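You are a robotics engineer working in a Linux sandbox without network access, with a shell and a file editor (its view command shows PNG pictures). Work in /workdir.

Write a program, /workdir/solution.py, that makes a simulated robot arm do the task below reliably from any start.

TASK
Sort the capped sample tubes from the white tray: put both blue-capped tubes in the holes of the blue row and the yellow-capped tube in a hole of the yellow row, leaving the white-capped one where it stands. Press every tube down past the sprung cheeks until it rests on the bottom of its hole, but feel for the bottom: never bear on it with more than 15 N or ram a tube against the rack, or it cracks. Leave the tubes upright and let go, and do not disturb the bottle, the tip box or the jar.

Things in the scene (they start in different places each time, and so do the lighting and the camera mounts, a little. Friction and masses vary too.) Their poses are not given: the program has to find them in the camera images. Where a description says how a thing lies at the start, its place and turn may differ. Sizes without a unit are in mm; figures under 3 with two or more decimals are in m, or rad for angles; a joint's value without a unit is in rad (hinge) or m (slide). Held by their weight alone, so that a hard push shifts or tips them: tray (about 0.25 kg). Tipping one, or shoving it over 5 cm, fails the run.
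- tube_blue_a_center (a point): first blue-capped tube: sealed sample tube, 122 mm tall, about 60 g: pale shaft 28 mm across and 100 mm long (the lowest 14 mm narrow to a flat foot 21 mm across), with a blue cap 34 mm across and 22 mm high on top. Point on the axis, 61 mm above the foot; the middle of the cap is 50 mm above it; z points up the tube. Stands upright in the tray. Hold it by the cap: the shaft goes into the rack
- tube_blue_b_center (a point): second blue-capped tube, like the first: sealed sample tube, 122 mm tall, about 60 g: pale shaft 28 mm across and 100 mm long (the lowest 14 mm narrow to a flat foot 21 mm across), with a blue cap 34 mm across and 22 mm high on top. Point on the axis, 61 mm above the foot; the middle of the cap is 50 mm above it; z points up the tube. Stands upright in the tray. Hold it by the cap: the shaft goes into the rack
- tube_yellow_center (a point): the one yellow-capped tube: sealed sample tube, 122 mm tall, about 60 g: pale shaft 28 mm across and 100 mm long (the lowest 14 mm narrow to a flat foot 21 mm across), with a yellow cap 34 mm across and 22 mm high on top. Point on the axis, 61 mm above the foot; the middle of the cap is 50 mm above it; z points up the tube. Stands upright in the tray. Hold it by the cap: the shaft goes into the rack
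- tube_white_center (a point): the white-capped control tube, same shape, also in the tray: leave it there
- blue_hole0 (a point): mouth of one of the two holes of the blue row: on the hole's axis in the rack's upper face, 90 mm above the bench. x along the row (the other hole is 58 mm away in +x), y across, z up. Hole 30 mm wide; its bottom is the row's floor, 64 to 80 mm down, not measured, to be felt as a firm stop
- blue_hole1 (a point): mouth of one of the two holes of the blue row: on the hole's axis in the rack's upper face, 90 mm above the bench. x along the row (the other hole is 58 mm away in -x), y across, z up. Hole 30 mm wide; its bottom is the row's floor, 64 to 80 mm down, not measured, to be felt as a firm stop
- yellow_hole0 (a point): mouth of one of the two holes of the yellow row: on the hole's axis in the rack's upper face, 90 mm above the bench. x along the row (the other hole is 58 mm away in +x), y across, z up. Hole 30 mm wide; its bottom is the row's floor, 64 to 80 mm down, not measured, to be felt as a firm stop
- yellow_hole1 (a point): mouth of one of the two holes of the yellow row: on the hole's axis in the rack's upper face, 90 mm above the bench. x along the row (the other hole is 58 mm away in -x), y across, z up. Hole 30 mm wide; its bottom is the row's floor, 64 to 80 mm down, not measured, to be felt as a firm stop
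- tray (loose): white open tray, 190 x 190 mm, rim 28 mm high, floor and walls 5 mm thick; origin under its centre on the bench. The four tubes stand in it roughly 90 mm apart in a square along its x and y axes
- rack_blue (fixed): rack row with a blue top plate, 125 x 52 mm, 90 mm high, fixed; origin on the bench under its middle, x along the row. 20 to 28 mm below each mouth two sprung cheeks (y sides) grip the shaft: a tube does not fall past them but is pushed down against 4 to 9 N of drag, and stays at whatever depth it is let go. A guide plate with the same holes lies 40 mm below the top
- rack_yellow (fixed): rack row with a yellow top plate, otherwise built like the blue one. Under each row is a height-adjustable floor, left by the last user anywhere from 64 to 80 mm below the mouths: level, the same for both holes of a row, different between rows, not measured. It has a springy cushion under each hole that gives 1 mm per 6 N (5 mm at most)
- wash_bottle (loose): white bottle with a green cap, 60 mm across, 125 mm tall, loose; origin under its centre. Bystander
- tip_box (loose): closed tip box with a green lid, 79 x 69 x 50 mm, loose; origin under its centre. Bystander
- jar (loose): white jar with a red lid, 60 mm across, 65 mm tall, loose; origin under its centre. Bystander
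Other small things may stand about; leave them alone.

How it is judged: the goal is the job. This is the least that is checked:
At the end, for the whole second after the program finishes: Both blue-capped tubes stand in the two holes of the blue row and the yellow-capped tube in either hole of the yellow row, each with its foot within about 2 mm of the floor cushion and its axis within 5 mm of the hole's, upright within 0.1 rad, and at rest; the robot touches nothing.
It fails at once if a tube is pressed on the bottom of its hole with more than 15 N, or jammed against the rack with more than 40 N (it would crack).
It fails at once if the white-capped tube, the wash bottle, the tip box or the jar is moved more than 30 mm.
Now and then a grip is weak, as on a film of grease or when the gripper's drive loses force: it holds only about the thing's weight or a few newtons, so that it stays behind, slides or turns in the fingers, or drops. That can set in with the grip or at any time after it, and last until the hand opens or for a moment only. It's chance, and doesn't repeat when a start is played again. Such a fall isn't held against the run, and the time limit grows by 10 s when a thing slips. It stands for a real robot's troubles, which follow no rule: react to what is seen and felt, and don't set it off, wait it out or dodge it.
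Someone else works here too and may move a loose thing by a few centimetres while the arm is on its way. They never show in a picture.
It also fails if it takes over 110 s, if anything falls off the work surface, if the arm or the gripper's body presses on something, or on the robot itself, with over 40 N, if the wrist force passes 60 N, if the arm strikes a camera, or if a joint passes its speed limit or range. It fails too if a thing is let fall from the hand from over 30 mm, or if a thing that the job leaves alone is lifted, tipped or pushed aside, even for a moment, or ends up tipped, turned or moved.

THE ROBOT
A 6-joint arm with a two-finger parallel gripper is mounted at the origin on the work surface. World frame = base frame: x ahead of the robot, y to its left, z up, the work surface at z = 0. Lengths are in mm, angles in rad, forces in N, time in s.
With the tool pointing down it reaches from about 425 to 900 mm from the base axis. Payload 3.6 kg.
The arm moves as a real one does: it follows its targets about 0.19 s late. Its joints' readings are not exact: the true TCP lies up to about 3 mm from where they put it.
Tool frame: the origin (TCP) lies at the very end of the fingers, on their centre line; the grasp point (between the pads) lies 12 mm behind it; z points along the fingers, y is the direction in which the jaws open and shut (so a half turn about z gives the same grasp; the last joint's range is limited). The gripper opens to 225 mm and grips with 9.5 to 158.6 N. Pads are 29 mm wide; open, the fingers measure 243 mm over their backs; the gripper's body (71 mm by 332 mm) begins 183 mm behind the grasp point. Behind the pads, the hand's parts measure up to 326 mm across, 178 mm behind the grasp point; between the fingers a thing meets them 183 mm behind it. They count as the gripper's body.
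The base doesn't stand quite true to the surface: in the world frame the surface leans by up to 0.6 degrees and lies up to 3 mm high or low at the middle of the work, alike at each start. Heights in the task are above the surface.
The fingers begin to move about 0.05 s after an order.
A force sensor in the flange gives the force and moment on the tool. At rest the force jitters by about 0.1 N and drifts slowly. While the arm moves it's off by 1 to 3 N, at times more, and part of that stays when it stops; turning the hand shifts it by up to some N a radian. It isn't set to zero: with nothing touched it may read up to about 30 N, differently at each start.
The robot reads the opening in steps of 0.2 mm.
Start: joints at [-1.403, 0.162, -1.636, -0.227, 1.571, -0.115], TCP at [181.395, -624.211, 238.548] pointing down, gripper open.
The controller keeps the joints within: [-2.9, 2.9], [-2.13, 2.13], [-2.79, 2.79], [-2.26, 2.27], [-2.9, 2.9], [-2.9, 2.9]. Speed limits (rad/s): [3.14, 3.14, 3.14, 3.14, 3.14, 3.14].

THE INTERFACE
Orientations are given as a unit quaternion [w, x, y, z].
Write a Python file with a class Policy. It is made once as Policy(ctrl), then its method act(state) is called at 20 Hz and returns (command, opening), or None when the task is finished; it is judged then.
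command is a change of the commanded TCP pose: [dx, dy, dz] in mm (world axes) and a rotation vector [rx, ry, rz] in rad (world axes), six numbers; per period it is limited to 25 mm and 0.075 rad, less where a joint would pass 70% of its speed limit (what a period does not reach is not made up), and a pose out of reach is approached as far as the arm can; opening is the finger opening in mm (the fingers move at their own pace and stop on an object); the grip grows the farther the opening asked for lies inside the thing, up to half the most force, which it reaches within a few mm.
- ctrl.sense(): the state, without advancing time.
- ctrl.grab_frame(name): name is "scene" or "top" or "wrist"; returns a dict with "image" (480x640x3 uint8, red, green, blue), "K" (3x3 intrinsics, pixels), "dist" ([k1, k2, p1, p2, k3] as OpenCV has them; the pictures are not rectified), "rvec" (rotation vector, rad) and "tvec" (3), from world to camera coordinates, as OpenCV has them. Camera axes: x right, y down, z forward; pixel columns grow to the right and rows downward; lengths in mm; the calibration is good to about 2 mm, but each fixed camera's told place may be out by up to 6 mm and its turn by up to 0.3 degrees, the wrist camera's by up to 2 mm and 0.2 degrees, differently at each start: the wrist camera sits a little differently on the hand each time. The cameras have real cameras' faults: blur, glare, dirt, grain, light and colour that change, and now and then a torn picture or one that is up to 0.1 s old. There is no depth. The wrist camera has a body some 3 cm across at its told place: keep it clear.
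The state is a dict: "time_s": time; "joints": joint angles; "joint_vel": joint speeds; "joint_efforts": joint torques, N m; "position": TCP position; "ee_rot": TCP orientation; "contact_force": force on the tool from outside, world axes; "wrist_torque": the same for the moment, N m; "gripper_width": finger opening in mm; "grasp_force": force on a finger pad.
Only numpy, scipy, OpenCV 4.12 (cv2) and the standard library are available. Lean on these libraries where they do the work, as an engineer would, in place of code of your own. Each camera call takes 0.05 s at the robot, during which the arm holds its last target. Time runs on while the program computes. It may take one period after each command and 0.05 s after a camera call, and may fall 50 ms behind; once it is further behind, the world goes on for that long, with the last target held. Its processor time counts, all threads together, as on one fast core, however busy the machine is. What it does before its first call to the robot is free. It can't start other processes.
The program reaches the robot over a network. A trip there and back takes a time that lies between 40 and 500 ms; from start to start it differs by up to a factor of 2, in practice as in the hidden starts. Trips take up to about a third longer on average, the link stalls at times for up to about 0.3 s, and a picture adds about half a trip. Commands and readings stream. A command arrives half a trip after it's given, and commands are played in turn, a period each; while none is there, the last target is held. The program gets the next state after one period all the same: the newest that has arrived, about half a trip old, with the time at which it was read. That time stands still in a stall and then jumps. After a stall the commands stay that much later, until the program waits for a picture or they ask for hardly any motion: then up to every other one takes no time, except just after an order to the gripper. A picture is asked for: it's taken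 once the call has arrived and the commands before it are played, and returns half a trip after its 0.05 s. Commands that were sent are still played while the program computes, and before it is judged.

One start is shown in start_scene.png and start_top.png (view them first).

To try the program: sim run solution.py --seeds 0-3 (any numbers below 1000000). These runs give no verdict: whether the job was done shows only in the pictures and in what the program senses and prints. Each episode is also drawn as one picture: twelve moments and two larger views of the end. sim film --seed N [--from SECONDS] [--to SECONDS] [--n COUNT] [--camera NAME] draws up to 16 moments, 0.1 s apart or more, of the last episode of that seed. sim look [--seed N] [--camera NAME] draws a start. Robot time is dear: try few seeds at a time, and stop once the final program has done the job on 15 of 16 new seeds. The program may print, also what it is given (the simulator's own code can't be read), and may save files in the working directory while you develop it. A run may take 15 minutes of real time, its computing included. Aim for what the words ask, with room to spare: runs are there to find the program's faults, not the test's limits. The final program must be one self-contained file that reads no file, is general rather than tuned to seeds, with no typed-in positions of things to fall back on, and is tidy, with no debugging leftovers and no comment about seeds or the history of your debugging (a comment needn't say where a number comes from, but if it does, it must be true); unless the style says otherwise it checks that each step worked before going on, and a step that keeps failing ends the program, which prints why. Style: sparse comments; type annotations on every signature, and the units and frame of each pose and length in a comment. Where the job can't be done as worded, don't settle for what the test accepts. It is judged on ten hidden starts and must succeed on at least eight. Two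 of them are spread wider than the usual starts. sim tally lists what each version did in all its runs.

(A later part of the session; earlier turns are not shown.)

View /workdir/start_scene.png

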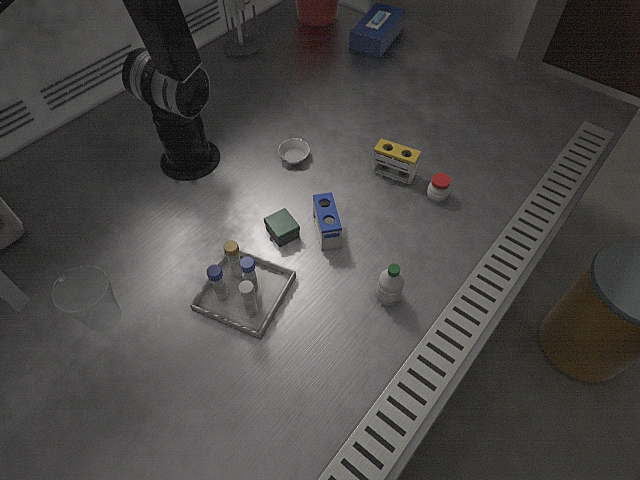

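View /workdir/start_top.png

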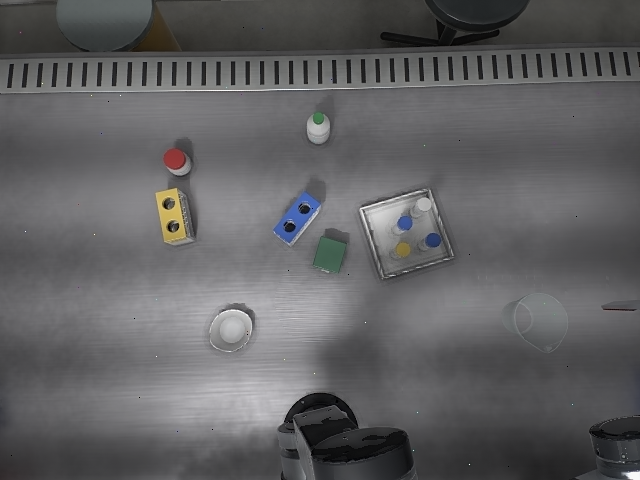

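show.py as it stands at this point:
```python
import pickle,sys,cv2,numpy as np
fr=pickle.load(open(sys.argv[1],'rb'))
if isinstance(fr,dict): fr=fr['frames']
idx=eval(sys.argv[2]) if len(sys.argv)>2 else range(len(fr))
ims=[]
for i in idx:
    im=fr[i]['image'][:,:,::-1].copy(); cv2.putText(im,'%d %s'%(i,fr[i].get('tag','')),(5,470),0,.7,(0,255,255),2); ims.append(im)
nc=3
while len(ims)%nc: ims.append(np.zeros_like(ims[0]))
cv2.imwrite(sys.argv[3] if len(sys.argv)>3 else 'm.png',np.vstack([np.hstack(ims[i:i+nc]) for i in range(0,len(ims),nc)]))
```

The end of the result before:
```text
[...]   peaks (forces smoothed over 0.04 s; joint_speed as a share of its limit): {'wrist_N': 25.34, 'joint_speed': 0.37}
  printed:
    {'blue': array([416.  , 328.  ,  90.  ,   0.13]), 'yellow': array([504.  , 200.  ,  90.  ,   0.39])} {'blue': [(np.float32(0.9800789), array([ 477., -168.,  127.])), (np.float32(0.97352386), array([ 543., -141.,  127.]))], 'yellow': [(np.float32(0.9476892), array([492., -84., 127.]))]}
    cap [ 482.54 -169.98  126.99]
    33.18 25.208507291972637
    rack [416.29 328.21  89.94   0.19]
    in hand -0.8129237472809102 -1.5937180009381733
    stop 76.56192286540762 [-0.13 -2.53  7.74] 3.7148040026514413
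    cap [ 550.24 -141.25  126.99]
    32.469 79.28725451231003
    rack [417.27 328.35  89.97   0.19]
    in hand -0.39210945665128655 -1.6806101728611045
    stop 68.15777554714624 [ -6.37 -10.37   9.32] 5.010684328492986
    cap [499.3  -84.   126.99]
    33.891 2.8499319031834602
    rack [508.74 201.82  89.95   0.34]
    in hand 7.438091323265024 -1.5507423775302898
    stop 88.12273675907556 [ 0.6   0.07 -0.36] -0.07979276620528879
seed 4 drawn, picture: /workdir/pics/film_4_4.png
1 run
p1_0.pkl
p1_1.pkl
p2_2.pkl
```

```bash
cd /workdir; python3 show.py d/p2_2.pkl 'range(1,10)' m.png; python3 show.py d/p2_2.pkl 'range(16,28)' m2.png; cat > lg.py <<'E'
import pickle,sys,numpy as np
np.set_printoptions(precision=2,suppress=True,linewidth=200,floatmode='fixed')
L=pickle.load(open(sys.argv[1],'rb'))['log']; a,b,k=map(float,sys.argv[2:5])
for i,(tag,st,p) in enumerate(L):
    if a<=st['time_s']<=b and i%k==0: print(tag,'%.2f'%st['time_s'],st['position'],p-st['position'],st['contact_force'],st['wrist_torque'],'%.1f %.1f'%(st['gripper_width'],st['grasp_force']))
E
python3 lg.py d/p2_2.pkl 6 32 3
```

View /workdir/m.png

View /workdir/m2.png

View /workdir/pics/film_4_4.png

```text
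close 6.06 [ 482.72 -170.21  101.60] [-0.18  0.23 -0.60] [-7.43 -1.96 -3.94] [-0.02  0.20 -0.06] 57.8 0.0
close 6.22 [ 482.68 -170.19  101.55] [-0.14  0.21 -0.55] [-7.41 -1.94 -3.57] [-0.03  0.20 -0.06] 38.9 0.0
close 6.35 [ 482.67 -170.19  101.54] [-0.13  0.21 -0.54] [-8.06 -2.72 -3.89] [-0.08  0.21 -0.05] 32.5 79.3
close 6.47 [ 482.66 -170.18  101.54] [-0.13  0.21 -0.54] [-8.23 -2.88 -4.22] [-0.08  0.22 -0.04] 32.7 45.8
close 6.66 [ 482.67 -170.18  101.54] [-0.13  0.20 -0.54] [-8.05 -2.41 -3.84] [-0.03  0.23 -0.03] 33.2 25.2
lift 7.18 [ 482.67 -170.18  101.54] [-0.13  0.20  7.83] [-7.51 -2.54 -3.62] [-0.02  0.23 -0.04] 33.2 25.2
lift 7.32 [ 482.67 -170.18  101.54] [-0.13  0.20 47.30] [-8.22 -2.54 -3.45] [-0.02  0.23 -0.05] 33.2 25.2
lift 7.46 [ 482.67 -170.18  101.54] [ -0.13   0.20 102.77] [-7.62 -2.33 -3.59] [-0.03  0.22 -0.05] 33.2 25.2
lift 7.62 [ 478.53 -168.00  106.77] [  4.00  -1.98 144.80] [-8.86 -1.87 -8.75] [-0.00  0.30 -0.04] 33.2 25.2
lift 7.78 [ 480.02 -168.78  144.06] [  2.52  -1.20 125.94] [-6.95 -4.40 -6.11] [-0.06  0.18 -0.05] 33.2 25.2
lift 7.92 [ 482.05 -169.85  194.58] [ 0.49 -0.13 75.42] [-7.18 -0.38 -4.10] [-0.08  0.18 -0.05] 33.2 25.2
lift 8.08 [ 482.74 -170.22  240.09] [-0.20  0.24 29.91] [-7.97 -3.63 -1.63] [-0.07  0.18 -0.03] 33.2 25.2
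lift 8.22 [ 482.09 -169.88  258.17] [ 0.45 -0.10 11.83] [-7.18 -2.09 -2.85] [-0.04  0.18 -0.05] 33.2 25.2
carry 8.78 [ 482.54 -170.11  270.08] [-2.34  8.00 -0.08] [-7.57 -2.37 -4.28] [-0.06  0.21 -0.05] 33.2 25.2
carry 8.93 [ 482.60 -170.15  270.36] [-9.26 31.13 -0.36] [-7.74 -2.72 -4.53] [-0.06  0.21 -0.04] 33.2 25.2
carry 9.03 [ 482.55 -170.04  270.58] [-20.16  67.86  -0.58] [-7.58 -3.81 -4.93] [-0.19  0.25 -0.05] 33.2 25.2
carry 9.22 [ 483.07 -163.65  274.89] [-34.99 109.66  -4.89] [-5.74 -5.52 -1.87] [-0.32  0.09 -0.04] 33.2 25.2
carry 9.38 [ 475.94 -142.04  273.22] [-44.62 144.49  -3.22] [-7.36 -4.28 -3.95] [-0.29  0.18 -0.04] 33.2 25.2
carry 9.53 [ 466.43 -109.83  272.62] [-53.25 173.34  -2.62] [-6.27 -4.72 -3.83] [-0.26  0.16 -0.04] 33.2 25.2
carry 9.68 [453.64 -64.54 272.82] [-58.80 189.77  -2.82] [-6.93 -4.40 -2.51] [-0.21  0.18 -0.05] 33.2 25.2
carry 9.83 [437.23  -7.10 272.86] [-59.74 190.73  -2.86] [-6.68 -3.85 -4.71] [-0.15  0.20 -0.04] 33.2 25.2
carry 9.99 [418.89  56.04 272.77] [-56.64 178.90  -2.77] [-8.91 -3.67 -2.38] [-0.07  0.24 -0.04] 33.2 25.2
carry 10.12 [402.84 110.25 272.67] [-52.75 165.63  -2.67] [-7.69 -0.91 -3.53] [-0.02  0.25 -0.04] 33.2 25.2
carry 10.28 [382.22 168.07 271.70] [-40.41 135.69  -1.70] [-7.76 -1.35 -3.36] [ 0.08  0.24 -0.03] 33.2 25.2
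carry 10.44 [360.53 223.81 267.90] [-22.60  93.00   2.10] [-8.25 -0.32 -4.91] [ 0.14  0.26 -0.04] 33.2 25.2
carry 10.57 [348.98 261.00 268.15] [-11.30  56.69   1.85] [-8.41 -1.77 -4.84] [ 0.17  0.27 -0.04] 33.2 25.2
carry 10.74 [338.48 294.02 268.19] [-0.80 23.67  1.81] [-8.93 -2.44 -4.94] [ 0.24  0.29 -0.04] 33.2 25.2
carry 10.88 [335.23 309.41 268.98] [2.45 8.28 1.02] [-9.29 -0.83 -3.86] [ 0.18  0.26 -0.05] 33.2 25.2
carry 11.45 [337.52 317.24 270.36] [ 7.58  1.44 -0.36] [-7.97 -2.00 -4.08] [-0.04  0.25 -0.05] 33.2 25.2
carry 11.60 [337.63 317.32 270.42] [35.12  5.04 -0.42] [-8.10 -2.43 -4.11] [-0.04  0.23 -0.05] 33.2 25.2
carry 11.76 [338.25 317.73 270.48] [50.16  6.71 -0.48] [-9.19 -2.70 -4.29] [-0.14  0.38 -0.04] 33.2 25.2
carry 11.91 [348.63 320.55 270.66] [ 39.78   3.89 -19.16] [-9.99 -2.90 -3.32] [-0.02  0.35 -0.05] 33.2 25.2
carry 12.04 [366.73 322.67 270.65] [ 21.69   1.77 -56.15] [-7.62 -3.43 -4.37] [-0.03  0.19 -0.05] 33.2 25.2
carry 12.18 [382.36 324.07 269.76] [  6.05   0.37 -73.76] [-6.14 -1.78 -1.71] [-0.02  0.00 -0.05] 33.2 25.2
carry 12.30 [390.37 326.44 265.77] [ -1.96  -2.00 -69.77] [-7.77 -2.48  0.62] [-0.00  0.07 -0.03] 33.2 25.2
carry 12.50 [392.78 326.98 228.04] [ -4.36  -2.54 -32.04] [-8.51 -3.48 -5.31] [-0.04  0.23 -0.04] 33.2 25.2
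carry 12.65 [392.21 326.53 207.71] [ -3.80  -2.09 -11.71] [-6.63 -1.69 -5.20] [-0.04  0.23 -0.04] 33.2 25.2
zero 13.18 [388.80 324.36 197.01] [-0.39  0.09 -1.01] [-7.51 -2.37 -3.89] [-0.04  0.24 -0.06] 33.2 25.2
zero 13.31 [388.63 324.25 196.76] [-0.22  0.19 -0.76] [-7.98 -1.74 -3.47] [-0.03  0.24 -0.04] 33.2 25.2
push 13.47 [388.53 324.18 196.62] [-0.12  0.26 -1.82] [-7.56 -1.92 -3.63] [-0.04  0.25 -0.05] 33.2 25.2
push 13.62 [388.49 324.16 196.56] [-0.08  0.28 -2.96] [-7.67 -1.87 -3.80] [-0.04  0.23 -0.04] 33.2 25.2
push 13.78 [388.47 324.14 196.14] [-0.06  0.30 -3.74] [-7.76 -2.02 -3.50] [-0.05  0.23 -0.04] 33.2 25.2
push 13.91 [388.50 324.16 195.37] [-0.09  0.28 -4.17] [-7.79 -2.28 -4.07] [-0.05  0.23 -0.04] 33.2 25.2
push 14.08 [388.46 324.14 194.00] [-0.05  0.30 -4.00] [-7.22 -1.87 -3.77] [-0.06  0.24 -0.05] 33.2 25.2
push 14.22 [388.46 324.14 192.95] [-0.05  0.30 -4.15] [-7.90 -2.29 -3.90] [-0.04  0.23 -0.05] 33.2 25.2
push 14.38 [388.46 324.14 191.73] [-0.05  0.30 -4.13] [-7.81 -2.18 -3.84] [-0.05  0.23 -0.05] 33.2 25.2
push 14.52 [388.46 324.14 190.60] [-0.05  0.30 -4.20] [-7.82 -2.34 -3.40] [-0.04  0.22 -0.05] 33.2 25.2
push 14.68 [388.46 324.14 189.34] [-0.05  0.30 -4.14] [-7.95 -1.79 -3.80] [-0.03  0.24 -0.05] 33.2 25.2
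push 14.82 [388.46 324.14 188.14] [-0.05  0.30 -4.14] [-7.44 -2.75 -3.81] [-0.06  0.23 -0.04] 33.2 25.2
push 14.98 [388.46 324.14 186.87] [-0.05  0.30 -4.07] [-7.48 -2.54 -3.92] [-0.04  0.23 -0.04] 33.2 25.2
push 15.13 [388.46 324.14 185.70] [-0.05  0.30 -4.10] [-7.34 -2.64 -4.31] [-0.06  0.22 -0.05] 33.2 25.2
push 15.28 [388.47 324.14 184.53] [-0.05  0.30 -4.13] [-7.47 -2.92 -3.74] [-0.06  0.24 -0.04] 33.2 25.2
push 15.43 [388.46 324.14 183.41] [-0.05  0.30 -4.21] [-7.86 -2.22 -3.69] [-0.04  0.24 -0.04] 33.2 25.2
push 15.58 [388.46 324.14 182.24] [-0.05  0.30 -4.24] [-7.81 -2.48 -3.86] [-0.05  0.24 -0.04] 33.2 25.2
push 15.73 [388.46 324.14 181.07] [-0.05  0.30 -4.27] [-7.80 -2.70 -4.02] [-0.04  0.25 -0.03] 33.2 25.2
push 15.88 [388.46 324.14 179.87] [-0.05  0.30 -4.27] [-8.04 -3.24 -3.24] [-0.05  0.24 -0.04] 33.2 25.2
push 15.98 [388.46 324.14 179.08] [-0.05  0.30 -4.68] [-8.02 -2.59 -3.95] [-0.05  0.24 -0.04] 33.2 25.2
push 16.12 [388.46 324.14 177.94] [-0.05  0.30 -4.74] [-7.99 -2.34 -4.49] [-0.06  0.23 -0.04] 33.2 25.2
push 16.32 [388.46 324.14 176.41] [-0.05  0.30 -4.41] [-8.14 -3.02 -4.25] [-0.05  0.25 -0.05] 33.2 25.2
push 16.48 [388.46 324.14 175.07] [-0.05  0.30 -4.27] [-8.46 -2.45 -3.42] [-0.05  0.25 -0.04] 33.2 25.2
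push 16.62 [388.46 324.14 174.01] [-0.05  0.30 -4.41] [-7.66 -2.79 -4.37] [-0.04  0.24 -0.04] 33.2 25.2
push 16.78 [388.46 324.14 172.67] [-0.05  0.30 -4.27] [-7.80 -2.61 -3.68] [-0.05  0.23 -0.05] 33.2 25.2
push 16.88 [388.46 324.14 171.87] [-0.05  0.30 -4.67] [-8.34 -2.18 -3.84] [-0.06  0.24 -0.04] 33.2 25.2
push 17.07 [388.46 324.14 170.34] [-0.05  0.30 -4.34] [-8.08 -2.44 -3.57] [-0.05  0.25 -0.05] 33.2 25.2
push 17.19 [388.46 324.14 169.41] [-0.05  0.30 -4.61] [-8.02 -2.50 -3.73] [-0.05  0.25 -0.05] 33.2 25.2
push 17.36 [388.46 324.14 168.07] [-0.05  0.30 -4.47] [-8.01 -2.12 -3.80] [-0.03  0.24 -0.05] 33.2 25.2
push 17.52 [388.46 324.14 166.74] [-0.05  0.30 -4.34] [-7.88 -1.92 -4.10] [-0.04  0.24 -0.04] 33.2 25.2
push 17.67 [388.46 324.14 165.61] [-0.05  0.30 -4.41] [-7.16 -1.94 -4.04] [-0.05  0.23 -0.05] 33.2 25.2
push 17.81 [388.46 324.14 164.47] [-0.05  0.30 -4.47] [-7.34 -2.23 -3.30] [-0.05  0.23 -0.05] 33.2 25.2
push 17.98 [388.46 324.14 163.07] [-0.05  0.30 -4.27] [-7.46 -2.37 -3.91] [-0.04  0.23 -0.04] 33.2 25.2
push 18.12 [388.46 324.14 162.01] [-0.05  0.30 -4.41] [-7.09 -2.47 -3.86] [-0.05  0.22 -0.05] 33.2 25.2
push 18.25 [388.46 324.14 160.94] [-0.05  0.30 -4.54] [-7.83 -2.86 -4.23] [-0.05  0.23 -0.02] 33.2 25.2
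push 18.43 [388.46 324.14 159.54] [-0.05  0.30 -4.34] [-7.58 -2.57 -3.89] [-0.05  0.23 -0.02] 33.2 25.2
push 18.58 [388.46 324.14 158.27] [-0.05  0.30 -4.27] [-7.86 -2.78 -3.92] [-0.05  0.24 -0.05] 33.2 25.2
push 18.73 [388.46 324.14 157.07] [-0.05  0.30 -4.27] [-7.92 -2.62 -4.04] [-0.05  0.25 -0.04] 33.2 25.2
push 18.88 [388.46 324.14 155.94] [-0.05  0.30 -4.34] [-8.08 -2.65 -3.42] [-0.02  0.23 -0.04] 33.2 25.2
push 19.02 [388.49 324.17 154.77] [-0.08  0.28 -4.37] [-8.00 -1.79 -3.53] [ 0.09  0.26 -0.06] 33.2 25.2
push 19.17 [388.52 324.18 153.68] [-0.11  0.26 -4.48] [-7.95 -2.22 -3.29] [ 0.09  0.28 -0.05] 33.2 25.2
push 19.33 [388.65 324.24 152.49] [-0.24  0.20 -4.49] [-7.74 -3.35 -1.19] [-0.20  0.25 -0.05] 33.2 25.2
push 19.48 [388.66 324.26 151.32] [-0.25  0.18 -4.52] [-7.88 -2.72 -0.88] [-0.10  0.25 -0.05] 33.2 25.2
push 19.58 [388.59 324.22 150.44] [-0.18  0.22 -4.84] [-7.96 -2.63 -0.96] [-0.08  0.25 -0.05] 33.2 25.2
push 19.78 [388.51 324.17 148.73] [-0.10  0.28 -4.33] [-8.27 -1.98 -0.88] [-0.08  0.26 -0.06] 32.9 25.2
push 19.93 [388.48 324.15 147.57] [-0.07  0.29 -4.37] [-7.99 -1.86 -0.84] [-0.06  0.26 -0.05] 32.9 25.2
push 20.07 [388.47 324.14 146.42] [-0.06  0.30 -4.42] [-7.89 -2.44 -0.73] [-0.09  0.26 -0.05] 32.9 25.2
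push 20.23 [388.46 324.14 145.08] [-0.05  0.30 -4.28] [-7.68 -2.15 -0.48] [-0.10  0.25 -0.05] 32.9 25.2
push 20.38 [388.57 324.16 143.97] [-0.16  0.28 -4.37] [-7.58 -2.22 -0.24] [-0.09  0.29 -0.05] 32.2 79.3
push 20.52 [388.58 324.17 142.93] [-0.17  0.27 -4.53] [-7.72 -2.36  0.42] [-0.12  0.25 -0.06] 32.2 79.3
push 20.68 [388.56 324.16 141.63] [-0.15  0.29 -4.43] [-8.06 -2.46  0.80] [-0.11  0.22 -0.04] 32.2 79.3
push 20.80 [388.55 324.15 140.61] [-0.14  0.29 -4.61] [-7.98 -2.95  1.01] [-0.12  0.23 -0.06] 32.2 79.3
push 20.98 [388.53 324.13 139.20] [-0.12  0.31 -4.40] [-8.32 -2.82  0.48] [-0.11  0.21 -0.05] 32.2 79.3
push 21.10 [388.38 324.05 138.03] [ 0.03  0.39 -4.43] [-8.11 -1.87 -1.24] [ 0.01  0.10 -0.05] 32.2 79.3
push 21.27 [388.47 324.10 136.80] [-0.06  0.34 -4.40] [-8.51 -1.98  0.08] [-0.10  0.23 -0.06] 32.2 79.3
push 21.42 [388.39 324.05 135.51] [ 0.02  0.39 -4.31] [-7.97 -2.25 -1.02] [-0.08  0.19 -0.05] 32.2 79.3
push 21.57 [388.42 324.07 134.33] [-0.01  0.38 -4.33] [-8.49 -2.21 -0.54] [-0.10  0.23 -0.04] 32.2 79.3
push 21.73 [388.44 324.08 133.10] [-0.03  0.36 -3.80] [-8.18 -2.40 -0.47] [-0.13  0.25 -0.04] 32.2 79.3
push 21.88 [388.46 324.09 131.92] [-0.05  0.35 -3.07] [-8.29 -2.61 -0.37] [-0.16  0.27 -0.04] 32.2 79.3
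push 22.02 [388.46 324.09 130.80] [-0.05  0.35 -2.40] [-7.24 -1.61 -0.60] [-0.16  0.23 -0.04] 32.2 79.3
push 22.17 [388.44 324.08 129.97] [-0.03  0.36 -2.02] [-7.52 -2.19 -1.27] [-0.14  0.21 -0.04] 32.2 79.3
push 22.32 [388.48 324.11 129.47] [-0.07  0.33 -1.97] [-7.64 -2.10 -1.44] [-0.14  0.22 -0.04] 32.2 79.3
push 22.48 [388.45 324.08 128.96] [-0.04  0.36 -1.91] [-7.73 -2.14 -1.85] [-0.16  0.20 -0.05] 32.2 79.3
push 22.62 [388.45 324.08 128.54] [-0.04  0.36 -1.94] [-7.86 -2.08 -1.32] [-0.17  0.20 -0.04] 32.2 79.3
push 22.77 [388.49 324.11 128.11] [-0.08  0.33 -1.96] [-7.76 -2.07 -1.09] [-0.19  0.24 -0.04] 32.2 79.3
push 22.93 [388.50 324.11 127.65] [-0.09  0.33 -1.95] [-7.82 -2.81 -1.39] [-0.21  0.22 -0.04] 32.2 79.3
push 23.07 [388.46 324.09 127.17] [-0.05  0.35 -1.92] [-7.98 -2.64 -1.46] [-0.19  0.19 -0.04] 32.2 79.3
push 23.22 [388.49 324.10 126.78] [-0.07  0.34 -1.98] [-7.68 -2.53 -0.36] [-0.22  0.27 -0.04] 32.2 79.3
push 23.38 [388.49 324.10 126.29] [-0.08  0.34 -1.94] [-7.91 -3.09 -1.37] [-0.22  0.20 -0.05] 32.2 79.3
push 23.53 [388.46 324.09 125.80] [-0.05  0.35 -1.90] [-8.24 -2.55 -1.24] [-0.21  0.20 -0.05] 32.2 79.3
push 23.65 [388.50 324.11 125.49] [-0.09  0.33 -2.04] [-8.23 -2.94 -0.54] [-0.25  0.28 -0.05] 32.2 79.3
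push 23.77 [388.48 324.10 125.11] [-0.07  0.34 -2.11] [-7.90 -2.94 -1.43] [-0.21  0.18 -0.04] 32.2 79.3
push 23.94 [388.47 324.10 124.59] [-0.06  0.35 -2.04] [-8.05 -2.82 -1.20] [-0.22  0.20 -0.04] 32.2 79.3
push 24.12 [388.49 324.11 124.06] [-0.08  0.34 -1.96] [-7.82 -2.65 -0.90] [-0.24  0.21 -0.06] 32.2 79.3
push 24.27 [388.47 324.09 123.58] [-0.06  0.35 -1.93] [-7.97 -2.80 -0.91] [-0.23  0.21 -0.04] 32.2 79.3
push 24.43 [388.50 324.11 123.15] [-0.09  0.33 -1.95] [-7.56 -3.04 -1.71] [-0.23  0.20 -0.05] 32.2 79.3
push 24.58 [388.46 324.09 122.65] [-0.05  0.35 -1.90] [-8.49 -2.67 -1.00] [-0.23  0.22 -0.05] 32.2 79.3
push 24.73 [388.51 324.11 122.25] [-0.10  0.33 -1.95] [-7.73 -2.98 -0.99] [-0.28  0.24 -0.05] 32.2 79.3
push 24.88 [388.46 324.09 121.78] [-0.05  0.35 -1.93] [-8.02 -2.87 -1.29] [-0.23  0.20 -0.05] 32.2 79.3
push 25.02 [388.51 324.11 121.40] [-0.10  0.33 -2.00] [-8.01 -3.55 -1.13] [-0.29  0.22 -0.05] 32.2 79.3
push 25.18 [388.46 324.09 120.88] [-0.05  0.35 -1.93] [-7.53 -2.79 -1.88] [-0.23  0.16 -0.05] 32.2 79.3
push 25.32 [388.51 324.11 120.50] [-0.09  0.33 -2.00] [-8.06 -2.69 -1.73] [-0.25  0.20 -0.04] 32.2 79.3
push 25.48 [388.46 324.09 119.98] [-0.05  0.35 -1.93] [-8.04 -3.17 -1.30] [-0.25  0.20 -0.05] 32.2 79.3
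push 25.62 [388.48 324.10 119.55] [-0.07  0.34 -1.95] [-7.57 -3.02 -1.40] [-0.23  0.17 -0.04] 32.2 79.3
push 25.77 [388.48 324.10 119.12] [-0.07  0.34 -1.97] [-7.99 -3.04 -1.13] [-0.27  0.21 -0.03] 32.2 79.3
push 25.90 [388.48 324.09 118.72] [-0.07  0.35 -2.02] [-7.37 -3.05 -1.34] [-0.26  0.15 -0.04] 32.2 79.3
push 26.06 [388.51 324.11 118.28] [-0.10  0.33 -2.03] [-7.49 -2.59 -1.64] [-0.28  0.20 -0.05] 32.2 79.3
push 26.21 [388.47 324.09 117.79] [-0.06  0.35 -1.99] [-7.97 -2.73 -0.91] [-0.27  0.22 -0.05] 32.2 79.3
push 26.38 [388.46 324.09 117.26] [-0.05  0.35 -1.91] [-7.89 -2.69 -1.62] [-0.26  0.19 -0.05] 32.2 79.3
push 26.49 [388.50 324.10 116.97] [-0.09  0.34 -2.07] [-8.31 -2.39 -1.61] [-0.29  0.19 -0.06] 32.2 79.3
push 26.66 [388.47 324.09 116.44] [-0.06  0.35 -1.99] [-7.32 -2.53 -2.14] [-0.27  0.17 -0.06] 32.2 79.3
push 26.81 [388.47 324.09 115.99] [-0.06  0.35 -1.99] [-7.91 -2.74 -1.75] [-0.26  0.16 -0.04] 32.2 79.3
push 26.98 [388.49 324.10 115.49] [-0.08  0.34 -1.94] [-7.88 -2.37 -1.50] [-0.26  0.18 -0.05] 32.2 79.3
push 27.09 [388.47 324.09 115.14] [-0.06  0.35 -2.04] [-7.99 -2.72 -1.39] [-0.29  0.18 -0.05] 32.2 79.3
push 27.27 [388.47 324.09 114.61] [-0.06  0.35 -1.96] [-7.52 -2.35 -1.16] [-0.28  0.16 -0.04] 32.2 79.3
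push 27.43 [388.48 324.09 114.12] [-0.07  0.35 -1.92] [-7.14 -2.49 -1.67] [-0.28  0.14 -0.05] 32.2 79.3
push 27.57 [388.50 324.11 113.75] [-0.09  0.33 -2.00] [-7.99 -3.03 -0.80] [-0.30  0.19 -0.05] 32.2 79.3
push 27.71 [388.48 324.10 113.30] [-0.07  0.34 -2.00] [-7.55 -3.27 -0.52] [-0.32  0.23 -0.05] 32.2 79.3
push 27.87 [388.48 324.09 112.83] [-0.07  0.35 -1.98] [-7.80 -2.94 -0.66] [-0.31  0.20 -0.05] 32.2 79.3
push 28.03 [388.46 324.08 112.31] [-0.05  0.36 -1.91] [-8.19 -3.25 -0.71] [-0.31  0.19 -0.05] 32.2 79.3
push 28.18 [388.47 324.09 111.86] [-0.06  0.36 -1.91] [-8.05 -2.89 -1.41] [-0.32  0.18 -0.05] 32.2 79.3
push 28.32 [388.49 324.09 111.48] [-0.08  0.35 -1.98] [-7.73 -3.78 -1.45] [-0.35  0.16 -0.04] 32.2 79.3
push 28.48 [388.50 324.10 111.02] [-0.09  0.34 -1.97] [-7.78 -3.32 -0.76] [-0.38  0.19 -0.05] 32.2 79.3
push 28.62 [388.49 324.10 110.62] [-0.08  0.34 -2.02] [-8.28 -3.67 -0.44] [-0.38  0.24 -0.04] 32.2 79.3
push 28.77 [388.56 324.13 110.27] [-0.15  0.31 -2.12] [-8.03 -4.11  0.75] [-0.61  0.30 -0.03] 32.2 79.3
push 28.93 [388.67 324.19 109.95] [-0.26  0.25 -2.25] [-8.28 -4.29  2.00] [-0.70  0.26 -0.05] 32.2 79.3
push 29.07 [388.81 324.26 109.66] [-0.40  0.18 -2.41] [-8.05 -4.68  3.35] [-0.89  0.29 -0.04] 32.2 79.3
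hold 29.23 [388.96 324.35 109.36] [-0.55  0.09 -2.26] [-8.78 -4.95  5.65] [-1.25  0.47 -0.04] 32.2 79.3
hold 29.38 [389.08 324.41 109.05] [-0.67  0.03 -1.95] [-8.58 -5.63  6.95] [-1.41  0.44 -0.04] 32.2 79.3
hold 29.51 [389.22 324.49 108.82] [-0.81 -0.05 -1.72] [-8.61 -5.91  7.41] [-1.47  0.49 -0.04] 32.2 79.3
hold 29.66 [389.33 324.56 108.66] [-0.92 -0.11 -1.56] [-8.44 -5.72  6.96] [-1.43  0.44 -0.04] 32.2 79.3
open 30.20 [389.36 324.57 108.60] [-0.95 -0.13 -1.50] [-8.77 -6.26  8.09] [-1.55  0.52 -0.06] 32.2 79.3
open 30.38 [389.36 324.57 108.60] [-0.95 -0.13 -1.50] [-8.85 -5.85  8.41] [-1.55  0.50 -0.05] 32.2 79.3
open 30.51 [388.76 324.28 107.87] [-0.35  0.16 -0.77] [-8.06 -2.69 -3.98] [-0.09  0.24 -0.04] 38.6 0.0
open 30.68 [388.47 324.10 107.45] [-0.06  0.34 -0.35] [-7.96 -2.00 -3.68] [-0.03  0.25 -0.06] 57.6 0.0
up 31.18 [388.46 324.10 107.43] [-0.05  0.34  8.23] [-8.16 -2.06 -3.84] [-0.01  0.23 -0.04] 60.0 0.0
up 31.34 [388.46 324.10 107.43] [-0.05  0.34 48.61] [-7.92 -2.05 -3.89] [-0.03  0.24 -0.05] 60.0 0.0
up 31.47 [388.46 324.10 107.43] [ -0.05   0.34 105.35] [-8.11 -1.97 -3.79] [-0.02  0.25 -0.04] 60.0 0.0
up 31.62 [383.42 321.03 109.86] [  4.99   3.41 151.27] [-9.40 -3.06 -8.62] [-0.07  0.32 -0.04] 60.0 0.0
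up 31.78 [384.77 321.85 145.28] [  3.64   2.59 134.72] [-8.73 -1.82 -6.53] [ 0.00  0.19 -0.04] 60.0 0.0
up 31.93 [386.85 323.12 196.33] [ 1.56  1.32 83.67] [-7.63 -2.99 -3.58] [-0.00  0.17 -0.05] 60.0 0.0
```

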